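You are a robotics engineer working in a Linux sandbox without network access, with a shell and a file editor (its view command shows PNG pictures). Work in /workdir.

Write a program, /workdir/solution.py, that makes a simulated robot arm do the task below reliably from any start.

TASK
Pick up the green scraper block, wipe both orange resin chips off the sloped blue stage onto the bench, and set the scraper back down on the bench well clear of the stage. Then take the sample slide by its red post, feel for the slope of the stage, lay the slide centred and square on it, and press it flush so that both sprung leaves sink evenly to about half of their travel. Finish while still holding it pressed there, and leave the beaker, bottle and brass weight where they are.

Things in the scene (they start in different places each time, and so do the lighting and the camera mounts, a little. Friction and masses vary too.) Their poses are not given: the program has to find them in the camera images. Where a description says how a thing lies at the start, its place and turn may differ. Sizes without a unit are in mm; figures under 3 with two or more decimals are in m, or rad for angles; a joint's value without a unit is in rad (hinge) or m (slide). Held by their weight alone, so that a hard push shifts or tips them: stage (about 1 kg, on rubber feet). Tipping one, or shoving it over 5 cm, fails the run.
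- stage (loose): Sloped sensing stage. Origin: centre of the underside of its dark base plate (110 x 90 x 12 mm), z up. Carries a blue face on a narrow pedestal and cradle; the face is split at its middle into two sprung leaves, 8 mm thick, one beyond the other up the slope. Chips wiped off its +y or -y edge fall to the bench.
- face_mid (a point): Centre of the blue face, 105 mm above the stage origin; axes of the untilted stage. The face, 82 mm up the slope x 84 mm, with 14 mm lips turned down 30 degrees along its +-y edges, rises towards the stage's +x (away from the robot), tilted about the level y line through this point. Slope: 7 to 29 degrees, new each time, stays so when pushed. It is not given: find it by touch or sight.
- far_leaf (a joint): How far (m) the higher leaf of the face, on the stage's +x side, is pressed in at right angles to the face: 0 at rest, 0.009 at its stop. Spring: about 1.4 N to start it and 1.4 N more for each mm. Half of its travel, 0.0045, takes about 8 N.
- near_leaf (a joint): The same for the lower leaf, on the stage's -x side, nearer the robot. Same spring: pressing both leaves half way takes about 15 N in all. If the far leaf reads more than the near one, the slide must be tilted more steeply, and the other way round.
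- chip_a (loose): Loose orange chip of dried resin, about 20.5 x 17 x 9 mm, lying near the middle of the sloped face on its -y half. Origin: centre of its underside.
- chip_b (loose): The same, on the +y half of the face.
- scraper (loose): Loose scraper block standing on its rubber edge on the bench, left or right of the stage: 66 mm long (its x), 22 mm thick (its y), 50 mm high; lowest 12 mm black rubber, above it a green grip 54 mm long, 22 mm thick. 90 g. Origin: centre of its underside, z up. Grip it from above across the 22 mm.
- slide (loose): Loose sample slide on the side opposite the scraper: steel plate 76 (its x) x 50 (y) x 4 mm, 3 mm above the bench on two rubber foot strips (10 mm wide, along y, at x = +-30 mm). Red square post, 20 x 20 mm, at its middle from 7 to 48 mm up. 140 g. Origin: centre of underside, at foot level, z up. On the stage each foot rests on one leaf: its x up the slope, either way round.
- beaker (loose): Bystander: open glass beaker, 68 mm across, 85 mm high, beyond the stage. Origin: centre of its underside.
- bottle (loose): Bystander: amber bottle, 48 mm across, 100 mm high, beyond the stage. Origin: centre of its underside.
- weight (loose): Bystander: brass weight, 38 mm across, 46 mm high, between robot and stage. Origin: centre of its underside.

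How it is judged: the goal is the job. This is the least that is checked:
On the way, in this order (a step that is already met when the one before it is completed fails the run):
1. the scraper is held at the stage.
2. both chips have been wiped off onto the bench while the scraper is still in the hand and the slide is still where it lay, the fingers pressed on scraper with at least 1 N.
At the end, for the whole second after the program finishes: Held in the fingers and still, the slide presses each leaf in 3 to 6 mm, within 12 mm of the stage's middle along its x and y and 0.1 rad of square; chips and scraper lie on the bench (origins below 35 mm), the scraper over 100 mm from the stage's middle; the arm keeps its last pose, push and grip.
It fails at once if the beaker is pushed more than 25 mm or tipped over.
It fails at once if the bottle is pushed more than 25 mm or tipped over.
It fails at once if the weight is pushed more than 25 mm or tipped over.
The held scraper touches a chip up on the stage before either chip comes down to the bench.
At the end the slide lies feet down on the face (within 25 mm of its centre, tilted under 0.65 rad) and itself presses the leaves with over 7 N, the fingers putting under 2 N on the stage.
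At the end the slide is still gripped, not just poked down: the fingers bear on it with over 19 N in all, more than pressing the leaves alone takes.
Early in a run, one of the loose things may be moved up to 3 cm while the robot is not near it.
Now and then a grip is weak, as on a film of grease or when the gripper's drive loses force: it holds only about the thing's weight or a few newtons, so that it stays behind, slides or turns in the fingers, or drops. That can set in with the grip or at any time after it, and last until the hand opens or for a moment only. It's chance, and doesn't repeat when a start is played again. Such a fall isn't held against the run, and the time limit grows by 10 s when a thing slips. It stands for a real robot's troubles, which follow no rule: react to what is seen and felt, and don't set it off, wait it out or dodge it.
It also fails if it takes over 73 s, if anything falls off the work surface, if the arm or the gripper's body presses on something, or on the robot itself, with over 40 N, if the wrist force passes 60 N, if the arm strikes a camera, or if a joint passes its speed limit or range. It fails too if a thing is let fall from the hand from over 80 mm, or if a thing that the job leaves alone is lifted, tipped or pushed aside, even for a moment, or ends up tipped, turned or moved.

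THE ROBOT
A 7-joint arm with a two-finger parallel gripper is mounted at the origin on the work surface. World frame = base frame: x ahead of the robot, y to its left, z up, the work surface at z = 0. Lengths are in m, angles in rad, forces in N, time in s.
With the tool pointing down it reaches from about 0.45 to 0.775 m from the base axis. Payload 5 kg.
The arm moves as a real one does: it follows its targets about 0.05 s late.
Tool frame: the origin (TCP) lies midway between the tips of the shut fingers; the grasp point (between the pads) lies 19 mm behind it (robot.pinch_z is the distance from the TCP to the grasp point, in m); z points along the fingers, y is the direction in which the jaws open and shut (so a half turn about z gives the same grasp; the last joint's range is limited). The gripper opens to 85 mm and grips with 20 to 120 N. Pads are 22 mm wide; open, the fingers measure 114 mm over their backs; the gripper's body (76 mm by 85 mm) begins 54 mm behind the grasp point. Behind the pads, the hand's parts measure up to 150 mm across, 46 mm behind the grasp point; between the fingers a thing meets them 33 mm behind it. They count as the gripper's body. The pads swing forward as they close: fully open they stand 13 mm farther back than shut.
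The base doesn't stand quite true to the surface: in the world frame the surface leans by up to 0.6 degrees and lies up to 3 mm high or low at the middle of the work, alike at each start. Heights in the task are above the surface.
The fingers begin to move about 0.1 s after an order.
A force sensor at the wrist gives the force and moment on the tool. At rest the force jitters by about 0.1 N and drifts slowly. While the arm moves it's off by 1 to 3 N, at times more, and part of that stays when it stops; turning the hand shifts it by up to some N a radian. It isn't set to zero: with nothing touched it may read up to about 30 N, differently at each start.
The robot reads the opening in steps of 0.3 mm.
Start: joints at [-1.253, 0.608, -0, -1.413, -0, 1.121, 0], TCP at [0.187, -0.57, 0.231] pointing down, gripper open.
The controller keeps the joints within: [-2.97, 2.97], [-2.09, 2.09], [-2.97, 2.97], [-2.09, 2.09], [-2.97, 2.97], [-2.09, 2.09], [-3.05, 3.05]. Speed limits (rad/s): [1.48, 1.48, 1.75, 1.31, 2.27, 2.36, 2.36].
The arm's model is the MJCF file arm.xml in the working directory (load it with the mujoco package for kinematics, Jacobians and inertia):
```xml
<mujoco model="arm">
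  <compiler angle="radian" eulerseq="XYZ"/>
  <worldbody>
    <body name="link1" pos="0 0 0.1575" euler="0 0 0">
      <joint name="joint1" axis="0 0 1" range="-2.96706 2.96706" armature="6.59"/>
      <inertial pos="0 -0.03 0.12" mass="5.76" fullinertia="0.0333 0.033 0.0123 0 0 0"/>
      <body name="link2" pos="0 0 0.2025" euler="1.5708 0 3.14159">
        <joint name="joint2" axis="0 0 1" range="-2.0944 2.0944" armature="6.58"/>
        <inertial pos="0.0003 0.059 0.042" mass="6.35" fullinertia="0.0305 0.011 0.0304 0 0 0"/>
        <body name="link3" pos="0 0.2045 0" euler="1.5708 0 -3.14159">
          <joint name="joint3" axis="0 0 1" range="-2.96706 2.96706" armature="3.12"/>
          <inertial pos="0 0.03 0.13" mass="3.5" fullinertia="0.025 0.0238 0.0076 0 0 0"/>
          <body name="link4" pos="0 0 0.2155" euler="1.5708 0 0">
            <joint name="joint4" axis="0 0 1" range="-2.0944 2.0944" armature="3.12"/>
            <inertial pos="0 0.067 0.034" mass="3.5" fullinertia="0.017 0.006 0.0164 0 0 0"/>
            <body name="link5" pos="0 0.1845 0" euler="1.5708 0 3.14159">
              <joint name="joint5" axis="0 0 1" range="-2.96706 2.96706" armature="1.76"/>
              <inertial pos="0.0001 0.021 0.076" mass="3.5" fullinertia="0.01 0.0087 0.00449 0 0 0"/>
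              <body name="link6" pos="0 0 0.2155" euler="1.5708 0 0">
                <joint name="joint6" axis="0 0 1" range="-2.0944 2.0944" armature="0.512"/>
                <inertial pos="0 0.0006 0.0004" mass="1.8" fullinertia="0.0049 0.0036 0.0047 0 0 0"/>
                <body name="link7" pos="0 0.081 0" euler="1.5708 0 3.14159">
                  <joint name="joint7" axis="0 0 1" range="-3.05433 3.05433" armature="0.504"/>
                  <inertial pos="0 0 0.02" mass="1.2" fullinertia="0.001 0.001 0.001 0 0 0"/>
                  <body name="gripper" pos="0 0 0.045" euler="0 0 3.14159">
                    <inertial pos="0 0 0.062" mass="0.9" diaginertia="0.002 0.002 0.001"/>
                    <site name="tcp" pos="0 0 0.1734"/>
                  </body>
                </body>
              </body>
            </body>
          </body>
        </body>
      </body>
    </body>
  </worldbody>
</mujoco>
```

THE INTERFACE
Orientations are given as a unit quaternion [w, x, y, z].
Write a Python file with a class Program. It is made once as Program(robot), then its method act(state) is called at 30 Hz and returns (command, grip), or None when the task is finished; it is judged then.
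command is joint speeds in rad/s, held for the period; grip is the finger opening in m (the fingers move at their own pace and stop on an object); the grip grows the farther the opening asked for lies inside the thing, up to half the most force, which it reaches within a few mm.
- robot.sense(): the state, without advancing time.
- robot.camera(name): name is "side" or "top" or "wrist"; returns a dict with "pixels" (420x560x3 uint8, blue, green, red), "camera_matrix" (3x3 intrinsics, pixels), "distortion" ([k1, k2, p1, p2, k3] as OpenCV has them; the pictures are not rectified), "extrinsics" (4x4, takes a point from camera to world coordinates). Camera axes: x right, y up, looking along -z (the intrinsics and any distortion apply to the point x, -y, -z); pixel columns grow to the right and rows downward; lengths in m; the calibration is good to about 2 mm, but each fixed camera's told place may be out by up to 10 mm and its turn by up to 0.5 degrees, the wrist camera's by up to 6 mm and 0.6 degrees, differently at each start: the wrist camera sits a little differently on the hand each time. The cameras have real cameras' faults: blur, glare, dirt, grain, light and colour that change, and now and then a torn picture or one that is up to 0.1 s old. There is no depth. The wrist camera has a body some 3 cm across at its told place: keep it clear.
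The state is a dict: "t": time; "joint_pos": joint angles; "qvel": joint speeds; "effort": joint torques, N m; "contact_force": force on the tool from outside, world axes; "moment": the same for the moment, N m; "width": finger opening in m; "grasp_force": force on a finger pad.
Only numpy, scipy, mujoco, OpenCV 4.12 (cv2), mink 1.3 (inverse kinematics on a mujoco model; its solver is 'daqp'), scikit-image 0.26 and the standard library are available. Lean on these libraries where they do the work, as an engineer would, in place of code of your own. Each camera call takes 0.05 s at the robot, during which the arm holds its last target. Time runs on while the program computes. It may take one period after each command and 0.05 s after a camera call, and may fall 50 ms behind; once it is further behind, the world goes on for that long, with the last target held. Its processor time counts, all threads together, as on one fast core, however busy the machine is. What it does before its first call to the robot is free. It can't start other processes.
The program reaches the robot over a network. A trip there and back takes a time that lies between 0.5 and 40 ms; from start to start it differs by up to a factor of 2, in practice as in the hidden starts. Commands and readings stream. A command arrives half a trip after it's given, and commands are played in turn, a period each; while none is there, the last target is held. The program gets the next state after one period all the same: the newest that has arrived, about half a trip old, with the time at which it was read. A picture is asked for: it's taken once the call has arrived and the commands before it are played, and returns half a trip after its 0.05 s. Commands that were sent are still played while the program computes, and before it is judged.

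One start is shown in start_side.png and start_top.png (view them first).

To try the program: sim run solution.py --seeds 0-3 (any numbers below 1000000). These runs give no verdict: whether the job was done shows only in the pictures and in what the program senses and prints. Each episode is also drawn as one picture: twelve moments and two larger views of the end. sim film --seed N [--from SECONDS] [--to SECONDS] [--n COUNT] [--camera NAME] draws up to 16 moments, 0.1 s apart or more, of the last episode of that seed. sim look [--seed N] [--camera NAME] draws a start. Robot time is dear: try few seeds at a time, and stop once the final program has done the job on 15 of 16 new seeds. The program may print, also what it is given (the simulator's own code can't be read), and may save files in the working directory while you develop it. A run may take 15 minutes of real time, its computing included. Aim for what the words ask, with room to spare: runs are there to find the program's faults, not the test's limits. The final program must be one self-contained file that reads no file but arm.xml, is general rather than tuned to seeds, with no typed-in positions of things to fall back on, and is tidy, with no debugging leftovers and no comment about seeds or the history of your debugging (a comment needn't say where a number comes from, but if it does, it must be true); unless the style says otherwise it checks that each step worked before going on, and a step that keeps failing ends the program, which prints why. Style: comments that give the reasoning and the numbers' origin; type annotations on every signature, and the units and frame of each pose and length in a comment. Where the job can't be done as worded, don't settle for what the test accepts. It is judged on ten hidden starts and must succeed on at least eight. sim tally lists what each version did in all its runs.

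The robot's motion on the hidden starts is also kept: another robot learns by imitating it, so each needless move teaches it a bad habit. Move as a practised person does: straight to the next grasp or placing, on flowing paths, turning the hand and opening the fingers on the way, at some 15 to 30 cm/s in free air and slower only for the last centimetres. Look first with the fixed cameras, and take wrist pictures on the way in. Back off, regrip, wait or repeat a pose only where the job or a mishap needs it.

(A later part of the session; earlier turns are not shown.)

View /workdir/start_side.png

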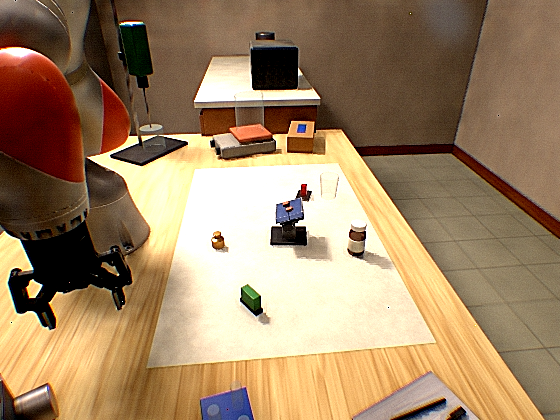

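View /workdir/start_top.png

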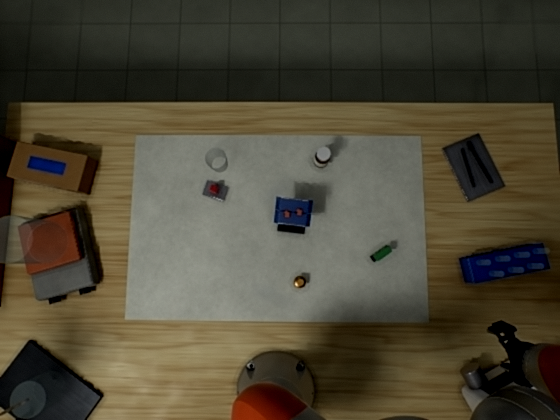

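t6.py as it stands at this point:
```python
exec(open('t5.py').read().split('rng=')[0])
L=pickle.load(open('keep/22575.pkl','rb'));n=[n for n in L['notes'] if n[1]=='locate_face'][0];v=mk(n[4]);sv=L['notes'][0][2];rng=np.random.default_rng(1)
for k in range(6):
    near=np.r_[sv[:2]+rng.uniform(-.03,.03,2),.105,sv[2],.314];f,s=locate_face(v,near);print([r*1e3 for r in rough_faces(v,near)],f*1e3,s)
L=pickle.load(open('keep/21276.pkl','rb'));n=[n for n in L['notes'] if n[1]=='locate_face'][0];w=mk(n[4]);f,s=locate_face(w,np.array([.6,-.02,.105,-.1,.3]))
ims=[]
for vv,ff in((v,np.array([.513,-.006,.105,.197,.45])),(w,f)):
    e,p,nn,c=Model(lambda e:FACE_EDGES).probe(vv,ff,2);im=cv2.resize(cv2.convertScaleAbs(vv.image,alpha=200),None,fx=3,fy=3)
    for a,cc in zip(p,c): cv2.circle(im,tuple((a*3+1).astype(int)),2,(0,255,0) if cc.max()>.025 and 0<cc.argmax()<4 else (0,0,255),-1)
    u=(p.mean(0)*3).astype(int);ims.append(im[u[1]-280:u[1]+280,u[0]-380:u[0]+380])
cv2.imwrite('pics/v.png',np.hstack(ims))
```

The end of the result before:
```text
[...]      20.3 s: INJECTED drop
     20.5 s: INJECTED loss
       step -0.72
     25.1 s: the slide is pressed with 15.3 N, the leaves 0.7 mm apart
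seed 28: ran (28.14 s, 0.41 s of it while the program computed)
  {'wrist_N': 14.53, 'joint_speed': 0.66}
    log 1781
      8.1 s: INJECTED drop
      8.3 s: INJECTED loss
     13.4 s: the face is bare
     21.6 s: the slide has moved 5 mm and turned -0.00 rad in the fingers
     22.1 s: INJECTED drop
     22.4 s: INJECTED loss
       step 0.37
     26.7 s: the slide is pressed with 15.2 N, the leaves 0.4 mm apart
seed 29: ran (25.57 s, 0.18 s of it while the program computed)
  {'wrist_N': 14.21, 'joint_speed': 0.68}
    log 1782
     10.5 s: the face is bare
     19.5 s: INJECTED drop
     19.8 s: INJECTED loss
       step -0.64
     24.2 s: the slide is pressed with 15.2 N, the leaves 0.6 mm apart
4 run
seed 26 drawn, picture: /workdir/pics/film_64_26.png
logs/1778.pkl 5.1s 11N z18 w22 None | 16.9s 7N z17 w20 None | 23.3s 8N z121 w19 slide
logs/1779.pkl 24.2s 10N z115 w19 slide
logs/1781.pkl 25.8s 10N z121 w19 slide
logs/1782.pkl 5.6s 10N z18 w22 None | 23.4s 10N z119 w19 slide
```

```bash
cd /workdir; cat > sp.py <<'E'
import pickle,numpy as np,cv2,mujoco,sys
m=mujoco.MjModel.from_xml_path('arm.xml');dd=mujoco.MjData(m)
L=pickle.load(open(sys.argv[1],'rb'));P=[];T=[];Q=[]
for s in L['st']:
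    if s[0]['t']>19.4: break
    dd.qpos[:]=s[0]['joint_pos'];mujoco.mj_kinematics(m,dd);P.append(dd.site_xpos[0].copy());T.append(s[0]['t']);Q.append(s[0]['joint_pos'])
P=np.array(P);T=np.array(T);Q=np.array(Q);v=np.linalg.norm(np.diff(P,axis=0),axis=1)/np.maximum(np.diff(T),1e-3)
im=np.full((900,1600,3),255,'u1');pl=lambda x,y,c:cv2.polylines(im,[np.c_[x,y].astype('i')],False,c,1,cv2.LINE_AA)
pl(T[1:]*80,300-v*800,(0,0,0));pl(T*80,300-P[:,2]*800,(0,0,255))
for j in range(7): pl(T*80,450-Q[:,j]*50,(40*j,255-35*j,90*(j%3)))
pl(400-P[:,1]*650,880-P[:,2]*1000,(0,0,0));pl(1200-P[:,1]*650,1000-P[:,0]*650,(0,0,0));cv2.imwrite('pics/v.png',im)
E
python sp.py logs/1782.pkl; sed -n '/^# The job/,$p' solution.py
```

View /workdir/pics/v.png

```text
# The job
# ------------------------------------------------------------------------------------------------

# Heights of the TCP (m, world frame).
CARRY_HEIGHT = 0.17  # a held thing clears the stage by some 20 mm
LOOK_HEIGHT = 0.13  # above everything on the bench, so a wrong rough place does no harm

# Gripping.
GRIP_HEIGHT = 0.036  # m, grasp point above the thing's origin: the fingertips stay over its foot
JAW_ROOM, SQUEEZE = 0.018, 0.010  # m beyond and inside the thickness; a narrow hand misses bystanders
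FIRM_GRIP = 45.0  # N on a pad; a sound grip gives about 60
SLIP_SEEN = np.array([0.0025, 0.0025, 0.05])  # change of a grasp that is worth following
SLIP_TOO_FAR = np.array([0.008, 0.008, 0.12])  # change of a grasp that calls for a fresh one
MISHAPS_ALLOWED = 5  # per thing

# Wiping (m; face frame).
WIPE_GAPS = (0.0025, 0.0015, 0.0005)  # rubber over the face, pass by pass: dragging it could tip the stage
CHIP_SPREAD = 0.033  # the chips start within this of the middle, along y
WELL_CLEAR = 0.15  # level distance from the stage's middle at which the scraper may stay

# Pressing. The task gives 1.4 N + 1.4 N/mm a leaf, so both at 4.5 mm take 15.4 N.
PRESS_FORCE, LEAF_STIFFNESS = 15.4, 2800.0  # N and N/m, both leaves together
FOOT_SPAN = 0.060  # m between the slide's feet
LEVEL_MOMENT = 0.12  # N m that is not acted on: 0.5 N of error in the force, over the sensor's 0.24 m lever
EVEN_STEP = 0.0009  # m between the leaves that is left alone; about twice the camera's scatter


class Program:
    """The job as one generator, which act() advances by a period at a time."""

    def __init__(self, robot: Any) -> None:
        self.robot = robot
        model = mujoco.MjModel.from_xml_path("arm.xml")
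        self.arm = mink.Configuration(model)
        self.reach_task = mink.FrameTask("tcp", "site", position_cost=1.0, orientation_cost=0.3, lm_damping=1e-2)
        self.elbow_task = mink.PostureTask(model, cost=[0, 0, 0.02, 0, 0, 0, 0])  # keeps the elbow up
        self.elbow_task.set_target(np.zeros(7))
        self.limits = [mink.ConfigurationLimit(model, min_distance_from_limits=0.02)]

        self.state = robot.sense()
        self.wrenches: deque[Array] = deque(maxlen=20)  # latest force (N) and moment (N m), world axes
        self.joints = np.array(self.state["joint_pos"])  # commanded, rad
        hand = self.hand_frame(self.joints)
        self.pose = np.r_[hand[:3, 3], np.arctan2(hand[1, 0], hand[0, 0]), np.arcsin(hand[2, 0])]  # commanded
        self.velocity = np.zeros(5)  # of self.pose, per s
        self.opening = 0.085  # commanded, m
        self.opening_aloft: Optional[float] = None  # m; to be taken up once the fingers are above the things

        self.told_mount = np.eye(4)  # wrist camera in the hand frame, as told
        self.mount_error = np.eye(4)  # true wrist camera in the told one's frame
        self.face = np.zeros(5)  # world place of the face
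        self.face_fits: list[Array] = []  # close sightings of the face where it now stands
        self.bystanders = np.zeros((0, 4))
        self.resting: dict[str, tuple[Thing, Array]] = {}  # how and where (world) a thing lies, if known
        self.homes: dict[str, Array] = {}  # free world place for a thing: where it first stood
        self.wiped = False

        self.held: Optional[Thing] = None
        self.grasp = np.zeros(3)  # as it is now
        self.first_grasp = np.zeros(3)  # as it was planned
        self.weak_for = 0.0  # s for which the pads have borne too lightly
        self.steps = self.job()

    def act(self, state: dict[str, Any]) -> Optional[tuple[Array, float]]:
        """Joint speeds (rad/s) and finger opening (m) for the next period, or None at the end."""
        self.state = state
        self.wrenches.append(np.r_[state["contact_force"], state["moment"]])
        try:
            return next(self.steps, None)
        except Failure as reason:
            self.say(f"giving up: {reason}")
            return None

    def say(self, message: str) -> None:
        """Print a message with the time."""
        print(f"{self.state['t']:5.1f} s: {message}")

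    # ---- Moving and feeling --------------------------------------------------------------------

    def hand_frame(self, joints: Array) -> Array:
        """4x4 hand frame in the world frame at these joint angles (rad)."""
        self.arm.update(joints)
        return self.arm.get_transform_frame_to_world("tcp", "site").as_matrix() @ FLIP

    def wrench(self, count: int) -> Array:
        """Mean of the last `count` readings: force (N) and moment (N m), world axes, not zeroed."""
        return np.mean(list(self.wrenches)[-count:], axis=0)

    def free_wrench(self) -> Array:
        """The sensor's zero (N, N m; world axes): its readings from before any touch just begun."""
        return np.median(list(self.wrenches)[-16:-4], axis=0)

    def step(self, pose: Array) -> Steps:
        """Go to a nearby world pose in one period; return the share of the way that the joints allow."""
        self.arm.update(self.joints)
        self.reach_task.set_target(mink.SE3.from_matrix(pose_frame(pose) @ FLIP))
        for _ in range(2):
            move = mink.solve_ik(self.arm, [self.reach_task, self.elbow_task], 1.0, "daqp",
                                 damping=1e-6, limits=self.limits)
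            self.arm.integrate_inplace(move, 1.0)
        if np.linalg.norm(self.reach_task.compute_error(self.arm)[:3]) > 0.01:
            self.velocity = np.zeros(5)
            raise Mishap("the way leads out of the arm's reach")
        speeds = (self.arm.q - self.joints) / PERIOD
        share = 1 / max(1.0, np.max(np.abs(speeds) / JOINT_SPEEDS))
        self.joints = self.joints + share * speeds * PERIOD
        self.velocity = share * (pose - self.pose) / PERIOD
        self.pose = self.pose + self.velocity * PERIOD
        if self.opening_aloft and self.pose[2] > LOOK_HEIGHT / 2:
            self.opening, self.opening_aloft = self.opening_aloft, None
        yield share * speeds, self.opening
        if self.held:
            self.weak_for = self.weak_for + PERIOD if self.state["grasp_force"] < FIRM_GRIP else 0.0
            if self.state["width"] < self.held.thickness - SQUEEZE / 2:
                name, self.held = self.held.name, None
                raise Mishap(f"the {name} has slipped out of the fingers")
        return share

    def speed(self) -> float:
        """Commanded speed (m/s), measured with POSE_SCALE."""
        return float(np.linalg.norm(self.velocity * POSE_SCALE))

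    def brake(self) -> Steps:
        """Come to rest along the present direction."""
        loss = 2 * ACCELERATION * PERIOD
        while self.speed() > loss:
            yield from self.step(self.pose + self.velocity * PERIOD * (1 - loss / self.speed()))
        self.velocity = np.zeros(5)

    def wait(self, until: Callable[[], bool], seconds: float) -> Steps:
        """Keep still until something holds, for `seconds` at most; return whether it does."""
        for _ in range(round(seconds / PERIOD)):
            yield from self.step(self.pose)
            if until():
                return True
        return False

    def glide(self, poses: Sequence[Array], speed: float = CRUISE, end_speed: float = 0.0,
              fillet: float = 0.11, until: Callable[[], bool] = lambda: False) -> Steps:
        """Flow past world poses to the last one (m/s, m); return whether `until` cut that short."""
        points = np.array([self.pose, *poses])
        points[1:, 3] = [azimuth(pose) + twist(pose) for pose in poses]  # the turn that joint 7 can make
        times, path = plan_path(points, fillet, speed, self.speed(), end_speed)
        clock = 0.0
        while clock < times[-1] - (PERIOD if end_speed else 0):
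            share = yield from self.step(np.array([np.interp(clock + PERIOD, times, part) for part in path.T]))
            clock += share * PERIOD
            if until():
                return True
        return False

    def route(self, goal: Array, height: float) -> list[Array]:
        """World poses that lead up to `height` (m, world), across and down to the pose `goal`.

        The way across bows outwards if it would pass too near the arm's base.
        """
        if apart(self.pose, goal) < 0.02 and abs(twist(self.pose) - twist(goal)) < 0.2:
            return [at_height(goal, max(goal[2], (goal[2] + self.pose[2]) / 2)), goal]
        start = at_height(self.pose, height) if self.pose[2] < height - 0.015 else self.pose
        over = at_height(goal, max(height, goal[2], min(self.pose[2], CARRY_HEIGHT)))
        over[3] = azimuth(over) + twist(over)
        leg = np.linspace(start, over, 21)
        radii = np.hypot(leg[:, 0], leg[:, 1])
        if radii.min() > min(radii[0], radii[-1], INNER_REACH) - 0.01:
            return [start, over, goal]
        via = leg[radii.argmin()]
        via[:2] *= INNER_REACH / radii.min()
        return [start, via, over, goal]

    # ---- Looking -------------------------------------------------------------------------------

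    def survey(self) -> None:
        """Find everything roughly from above, or from the side where glare hides it from above."""
        views = [View(self.robot.camera(name)) for name in ("top", "side")]
        taken: list[tuple[Array, float]] = []

        def find(name: str, colour: int, height: float, size: float) -> tuple[View, Array]:
            # Height (world) and size of the coloured part in m; returns its middle in the world frame.
            for view in views:
                grid = level_grid(WORK_CENTRE, WORK_HALF, height, COARSE_CELL)
                spot, strength = colour_peak(view, colour, grid, size, taken)
                if strength > FAINT_TINT:
                    return view, spot
            raise Failure(f"neither fixed camera shows the {name}")

        self.face = rough_faces(*find("stage", BLUE, FACE_HEIGHT, 0.03))[1]
        taken.append((self.face, 0.09))
        for thing in (SCRAPER, SLIDE):
            view, spot = find(thing.name, thing.colour, 0.035, 0.008)
            self.resting[thing.name] = thing, guess_place(view, thing, spot, 0.0, 0.0)
            taken.append((spot, 0.085))
        # Both tall bystanders stand beyond the stage, so the bench nearer the arm is left out.
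        self.bystanders = find_bystanders(views[0], [*taken, (np.zeros(2), self.face[0])])

    def calibrate_wrist_camera(self) -> None:
        """Find how the wrist camera really sits from where it sees the open fingers, arm at rest."""
        shifts = product(range(-6, 7, 2), range(-8, 9, 2), (-4, 0, 4))  # mm, camera frame
        guesses = [np.r_[shift, 0, 0, 0] * 1e-3 for shift in shifts]
        for _ in range(3):
            shot = self.robot.camera("wrist")
            view, told = View(shot), shot["extrinsics"]
            self.told_mount = np.linalg.inv(self.hand_frame(self.state["joint_pos"])) @ told
            model = Model(lambda eye: FINGER_EDGES,
                          lambda error: told @ np.linalg.inv(self.told_mount @ small_motion(error)))
            error, support = model.fit(view, model.best_guess(view, guesses), np.zeros(6),
                                       [0.004] * 3 + [0.003] * 3, (6, 4, 3))
            if support > GOOD_FIT:
                self.mount_error = small_motion(error)
                return
        self.say("the fingers do not show clearly; taking the wrist camera's place as told")

    def wrist_view(self) -> View:
        """A wrist picture, with the fingers masked."""
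        view = View(self.robot.camera("wrist"), self.mount_error)
        half = self.state["width"] / 2
        tip = np.interp(half, [0.02, 0.0425], [0.0, 0.013])  # the pads swing back as they open
        boxes = np.array([[[-0.011, half, tip], [0.011, half + 0.008, tip + 0.04]],  # pad (m, hand frame)
                          [[-0.014, half + 0.004, tip + 0.022], [0.014, half + 0.02, tip + 0.05]],  # its carrier
                          [[-0.020, half, tip + 0.045], [0.020, 0.07, 0.08]]])  # the links
        for box, side in product(boxes, (-1, 1)):
            view.hide(apply(self.hand_in(view), corners(box) * [1, side, 1]))
        return view

    def hand_in(self, view: View) -> Array:
        """4x4 hand frame in the world frame at the moment of a wrist picture."""
        return view.pose @ np.linalg.inv(self.told_mount @ self.mount_error @ FLIP)

    def see_grasp(self, view: View) -> tuple[Array, float]:
        """The grasp that a wrist picture shows, and its support."""
        hand = self.hand_in(view)
        model, spread = Model(self.held.edges, lambda grasp: hand @ grasp_frame(grasp)), [0.01, 0.01, 0.2]
        grasp, support = model.fit(view, self.grasp, self.grasp, spread)
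        if support < 0.7:
            # It may have slid towards the fingertips, or turned about the grasp point.
            pivot = np.array([0, 0, self.robot.pinch_z])
            origin = np.array([self.grasp[0], 0, self.grasp[1]]) - pivot
            moves = product((-0.006, 0, 0.006), np.arange(-0.028, 0.009, 0.004), np.arange(-0.48, 0.5, 0.12))
            guesses = [np.r_[(pivot + apply(frame(x, 0, z, 0, turn), origin))[::2], self.grasp[2] + turn]
                       for x, z, turn in moves]
            start = model.best_guess(view, guesses)
            slipped = model.fit(view, start, start, spread)
            if slipped[1] > support + 0.1:
                grasp, support = slipped
        if abs(grasp[2] - self.grasp[2]) > self.held.turn_scatter:
            return grasp, support
        # From this camera a slight turn looks much like a slight shift, so take it as not turned.
        start = np.r_[grasp[:2], self.grasp[2]]
        return model.fit(view, start, start, [0.01, 0.01, 0.0001], (5, 3))[0], support

    def held_view(self) -> View:
        """A wrist picture with the held thing masked too. Follows any slip of it that shows."""
        view = self.wrist_view()
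        seen, support = self.see_grasp(view)
        change = seen - self.grasp
        if support > GOOD_FIT and np.any(np.abs(change) > SLIP_SEEN):
            self.grasp = seen
            self.say(f"the {self.held.name} has moved {1e3 * np.hypot(*change[:2]):.0f} mm "
                     f"and turned {change[2]:.2f} rad in the fingers")
        for box in (self.held.handle, self.held.foot):
            view.hide(apply(self.hand_in(view) @ grasp_frame(self.grasp), corners(box)))
        return view

    def sight_face(self) -> Steps:
        """From a lookout, return a wrist picture and the world place of the face in it."""
        side = self.side_of(self.pose)
        for attempt in range(4):
            if attempt > 1:  # glare or dirt on the lens will spoil the view from here again
                yield from self.glide([self.over_face(0, side * (0.05 if attempt == 2 else -0.08), 0.1)])
                yield from self.wait(lambda: False, SETTLE)
            view = self.held_view()
            face, support = locate_face(view, self.face)
< truncated lines 272-385 >
...se Mishap(f"the hand met something on its way down to the {name}")
        yield from self.grip(thing, grasp)

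    def grip(self, thing: Thing, grasp: Array) -> Steps:
        """Close the fingers firmly on a thing that stands between them with the planned grasp."""
        for _ in range(3):
            self.opening = thing.thickness - SQUEEZE
            firm = yield from self.wait(lambda: self.state["grasp_force"] > FIRM_GRIP, 0.7)
            fits = abs(self.state["width"] - thing.thickness) < 0.004
            if firm and fits:
                break
            yield from self.let_go(thing)
            if not fits:
                raise Mishap(f"the fingers did not close on the {thing.name}")
            self.say(f"the grip on the {thing.name} is weak; closing again")
        else:
            raise Failure(f"the fingers get no firm hold of the {thing.name}")
        self.held, self.weak_for = thing, 0.0
        self.grasp = self.first_grasp = grasp

    def let_go(self, thing: Thing) -> Steps:
        """Open the fingers and see that they are free of the thing."""
        self.held, self.opening = None, thing.thickness + JAW_ROOM
        if not (yield from self.wait(lambda: self.state["width"] > thing.thickness + JAW_ROOM / 2, 1.5)):
            raise Failure("the fingers do not open")

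    def grip_is_weak(self) -> bool:
        """Whether the pads have lost their force for longer than a jolt takes."""
        return self.weak_for > 0.11

    def put_down(self) -> Steps:
        """Stand the held thing on its home spot, with as little turning of the hand as is safe."""
        thing = self.held
        _, place = self.choose_standing(thing, self.grasp)
        above = hand_for(at_height(place, 0.035), self.grasp)
        barely_left = apart(self.pose, above) < 0.06 and not thing.toppled
        if self.pose[2] > above[2] or not barely_left:
            yield from self.glide(self.route(above, above[2] if barely_left else CARRY_HEIGHT), end_speed=LOOK_SPEED)
        # Against the bench the force rises by some 150 N a mm, too fast for the lagging arm to stop
        # on. So see how the thing now sits in the fingers, and let go of it just above the bench.
        seen, support = self.see_grasp(self.wrist_view())
        if support > GOOD_FIT:
            self.grasp = seen
        gap = 0.002 if support > GOOD_FIT and not (thing.toppled or self.has_slipped_far()) else 0.005
        yield from self.glide([hand_for(at_height(place, gap + 0.002), self.grasp)], speed=0.15, end_speed=0.01)
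        if (yield from self.glide([hand_for(at_height(place, gap), self.grasp)], speed=0.01,
                                  until=lambda: self.wrench(1)[2] - self.free_wrench()[2] > 6)):
            yield from self.step(at_height(self.pose, self.pose[2] + 0.001))
        yield from self.let_go(thing)
        # The fingers hide much of it from here, so less support will do.
        if Model(thing.edges).fit(self.wrist_view(), place, place, [0.003, 0.003, 0.001, 0.05, 0.02])[1] < 0.4:
            raise Mishap(f"the {thing.name} is not seen standing where it was put")
        if thing.toppled:
            thing, place[3] = thing.crosswise(), place[3] + np.pi / 2
        self.resting[thing.name] = thing, place

    def clear_spot(self, home: Array, litter: Array) -> Array:
        """The world place nearest `home` that is well clear of the stage, the bystanders and the
        points `litter` (m, world frame)."""
        def cost(spot: Array) -> float:
            lacks = [WELL_CLEAR + 0.01 - apart(spot, self.face),
                     0.045 - np.linalg.norm(litter - spot[:2], axis=1).min(initial=1.0),  # the scraper reaches 35 mm
                     0.08 - np.linalg.norm(self.bystanders[:, :2] - spot[:2], axis=1).min(),
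                     strain(np.r_[spot[:2], 0.02, azimuth(spot), 0])]
            return apart(spot, home) + 5 * np.maximum(lacks, 0).sum()

        return min((home + [x, y, 0, 0, 0] for x, y in product(np.linspace(-0.045, 0.045, 7), repeat=2)), key=cost)

    # ---- At the stage --------------------------------------------------------------------------

    def over_face(self, x: float, y: float, z: float) -> Array:
        """World pose of the hand with the held thing square to the face, at x, y, z (m, face frame)."""
        return hand_for(on_face(self.face, x, y, z), self.grasp)

    def side_of(self, place: Array) -> float:
        """+1 if a world place lies on the face's +y side, else -1."""
        return 1.0 if apply(np.linalg.inv(pose_frame(self.face)), place[:3])[1] > 0 else -1.0

    def lookout(self, side: float) -> Array:
        """World pose of the hand on a side of the face from which the camera sees all of it past the
        held thing. The camera sits towards the hand's -y, so the pose is 6 mm off that way too."""
        return self.over_face(0, side * (0.07 + self.held.foot[1, 1]) - 0.006, 0.06)

    def bring_to_stage(self) -> Steps:
        """Carry the held thing to the lookout on its own side of the stage."""
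        look, home = self.lookout(self.side_of(self.pose)), self.homes[self.held.name]

        def better_go_back() -> bool:
            # The slide can be gripped afresh on the stage too, if that is nearer.
            nearly_there = self.held.name == SLIDE.name and apart(self.pose, look) < apart(self.pose, home)
            return self.grip_is_weak() and not nearly_there

        if (yield from self.glide(self.route(look, look[2]), end_speed=LOOK_SPEED, until=better_go_back)):
            raise Mishap(f"the grip on the {self.held.name} has gone weak")

    def has_slipped_far(self) -> bool:
        """Whether the held thing has moved in the fingers enough to call for a fresh grip."""
        return bool(np.any(np.abs(self.grasp - self.first_grasp) > SLIP_TOO_FAR))

    def wipe(self) -> Steps:
        """Sweep the chips off sideways, and see that the face is bare."""
        # Sweeping towards the scraper's spot leads on into putting it back, unless the chips,
        # which come to rest about 0.12 m from the stage's middle, could land on that spot.
        home = self.homes[SCRAPER.name]
        side = self.side_of(home)
        if apart(home, on_face(self.face, 0, side * 0.12, 0)) < 0.09:
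            side = -side
        yield from self.bring_to_stage()
        view = yield from self.measure_face()
        chips = chips_on_face(view, self.face)
        for gap in WIPE_GAPS:
            if self.has_slipped_far():
                raise Mishap("the scraper no longer sits well in the fingers")
            yield from self.sweep(side, chips, gap)
            yield from self.glide([self.over_face(0, side * 0.07, gap), self.lookout(side)],
                                  speed=0.2, end_speed=LOOK_SPEED)
            view, face = yield from self.sight_face()
            chips = chips_on_face(view, face)
            if not len(chips):
                self.wiped = True
                self.homes[SCRAPER.name] = self.clear_spot(home, litter_about(view, home))
                self.say("the face is bare")
                return
            self.say("a chip is still on the face")
        raise Failure("a chip will not come off the face")

    def sweep(self, side: float, chips: Array, gap: float) -> Steps:
        """One stroke towards the face's `side`, `gap` (m) above it, past the points `chips` (face frame)."""
        x = np.clip((chips[:, 0].min() + chips[:, 0].max()) / 2, -0.02, 0.02) if len(chips) else 0.0
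        start = -side * (np.max(-side * chips[:, 1], initial=CHIP_SPREAD) + SCRAPER.thickness / 2 + 0.008)
        yield from self.glide([self.over_face(x, start, 0.05), self.over_face(x, start, 0.015)],
                              end_speed=0.1, fillet=0.05)
        normal, zero = pose_frame(self.face)[:3, 2], self.free_wrench()
        path = [self.over_face(x, start, gap), self.over_face(x, side * LIP_Y, gap)]
        # A force beyond the moving sensor's error means that the rubber rubs: go on a little higher.
        for lift in (0.002, 0.004, 0.006):
            if not (yield from self.glide(path, speed=0.1, end_speed=0.1, fillet=0.008,
                                          until=lambda: (self.wrench(3) - zero)[:3] @ normal > 5)):
                return
            self.velocity = np.zeros(5)
            self.say("the scraper rubs on the face; lifting it a little")
            yield from self.glide([self.pose + np.r_[0.003 * normal, 0, 0]], speed=0.05)
            yield from self.wait(lambda: False, SETTLE)
            path = [self.over_face(x, side * LIP_Y, gap + lift)]
        raise Mishap("the scraper keeps catching on the face")

    def mount_slide(self) -> Steps:
        """Lay the held slide on the face and press it; if it slips, grip it afresh as it lies there."""
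        if apart(self.pose, self.face) > LIP_Y:
            yield from self.bring_to_stage()
            yield from self.measure_face()
        for _ in range(MISHAPS_ALLOWED):
            if strain(self.over_face(0, 0, 0)) > 0.015 and self.has_slipped_far():
                raise Mishap("the slide has turned too far in the fingers to be laid on the face")
            lead_in = [self.over_face(0, 0, 0.04)] if apart(self.pose, self.face) > LIP_Y else []
            yield from self.glide([*lead_in, self.over_face(0, 0, 0.009)], speed=0.2, end_speed=0.015)
            if (yield from self.press(0.009)):
                return
            self.say("the slide does not sit firmly in the fingers; gripping it afresh on the face")
            yield from self.let_go(SLIDE)
            self.grasp = self.first_grasp
            yield from self.glide([self.over_face(0, 0, 0)], speed=0.05)
            yield from self.grip(SLIDE, self.first_grasp)
            yield from self.glide([self.pose + np.r_[0.009 * pose_frame(self.face)[:3, 2], 0, 0]], speed=0.03)
            seen, support = self.see_grasp(self.wrist_view())
            if support > GOOD_FIT:  # it lay flush, so only its place along the slope is in doubt
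                self.grasp = np.r_[seen[0], self.grasp[1:]]
        raise Failure("the slide keeps slipping under the press")

    def press(self, gap: float) -> Steps:
        """From `gap` (m) above the face, feel for it and press evenly; return whether that worked.

        The force along the face's normal drives the depth. The moment about the middle of the
        slide's feet is the difference between the leaves' forces, and drives the tilt as the slide
        goes down. What is left is too little to feel, but shows as a step between the leaves.
        """
        axes = pose_frame(self.face)[:3, :3]
        zero, touching, calm = self.free_wrench(), False, 0.0
        tilt, aim = 0.0, None  # rad, steeper than the face looked: as it is, and as the step asks for
        for tick in range(round(7 / PERIOD)):
            hand = self.hand_frame(self.state["joint_pos"])
            lever = (hand @ grasp_frame(self.grasp))[:3, 3] - apply(hand, [0, 0, SENSOR_BEHIND_TCP])
            felt = self.wrench(2 + round(calm / PERIOD)) - zero
            force = felt[:3] @ axes[:, 2]
            moment = (felt[3:] - np.cross(lever, felt[:3])) @ axes[:, 1]  # positive when too steep
            if not touching:
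                touching = tick > 5 and force > 3.0
                zero = zero if touching else self.free_wrench()  # taken at the press's own slow pace
            if gap < 0 and (self.grip_is_weak() or self.has_slipped_far()):
                return False
            # Travel that the springs do not account for: either the post is sliding through the
            # fingers, or the face lies lower than it looked. The camera tells which.
            if gap < -0.004 - max(force, 0) / LEAF_STIFFNESS:
                seen, support = self.see_grasp(self.wrist_view())
                if support < GOOD_FIT or seen[1] - self.grasp[1] > 0.0015:
                    return False
                self.face, gap = on_face(self.face, 0, 0, -0.003), gap + 0.003

            if aim is None:
                excess = touching * (moment - np.clip(moment, -LEVEL_MOMENT, LEVEL_MOMENT))
                tilt_error = -excess / (LEAF_STIFFNESS * (FOOT_SPAN / 2) ** 2)
            else:
                tilt_error = aim - tilt
            settled = abs(force - PRESS_FORCE) < 0.6 and abs(tilt_error) < 0.008 and not self.weak_for
            calm = calm + PERIOD if settled else 0.0
            if calm > 0.3:
                step = leaf_step(self.wrist_view(), self.face)
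                if step is None or abs(step) < EVEN_STEP:
                    evenness = "even by touch alone" if step is None else f"{1e3 * abs(step):.1f} mm apart"
                    self.say(f"the slide is pressed with {force:.1f} N, the leaves {evenness}")
                    return True
                aim, calm = tilt + step / FOOT_SPAN, 0.0
            # Both loops close in 0.3 s, which the arm's and the network's lag of 0.1 s allow.
            gap -= np.clip((PRESS_FORCE - force) / LEAF_STIFFNESS / 0.3, -0.015, 0.015) * PERIOD
            tilt += np.clip(tilt_error / 0.3, -0.15, 0.15) * PERIOD
            yield from self.step(hand_for(on_face(self.face, 0, 0, gap) + [0, 0, 0, 0, tilt], self.grasp))
        return False

    # ---- The whole -----------------------------------------------------------------------------

    def scraper_is_done(self) -> bool:
        """Whether the face is bare and the scraper lies on the bench, well clear of the stage."""
        lying = self.resting.get(SCRAPER.name)
        return self.wiped and lying is not None and apart(lying[1], self.face) >= WELL_CLEAR

    def work_with(self, thing: Thing) -> Steps:
        """Do a thing's part of the job, taking it up again from wherever a mishap leaves matters."""
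        for _ in range(MISHAPS_ALLOWED + 1):
            try:
                yield from self.brake()
                if self.held:
                    yield from self.put_down()
                if thing.name not in self.resting:
                    yield from self.search(thing)
                if thing is SCRAPER and self.scraper_is_done():
                    return
                yield from self.pick_up(thing.name)
                if self.held.toppled:
                    self.say(f"standing the fallen {thing.name} up")
                    continue
                if thing is SLIDE:
                    yield from self.mount_slide()
                    return
                if not self.wiped:
                    yield from self.wipe()
                yield from self.put_down()
                if self.scraper_is_done():
                    return
            except Mishap as mishap:
                self.say(str(mishap))
        raise Failure(f"too many mishaps with the {thing.name}")

    def job(self) -> Steps:
        """Look, wipe, press."""
        self.survey()
        self.calibrate_wrist_camera()
        yield from self.work_with(SCRAPER)
        yield from self.work_with(SLIDE)
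```

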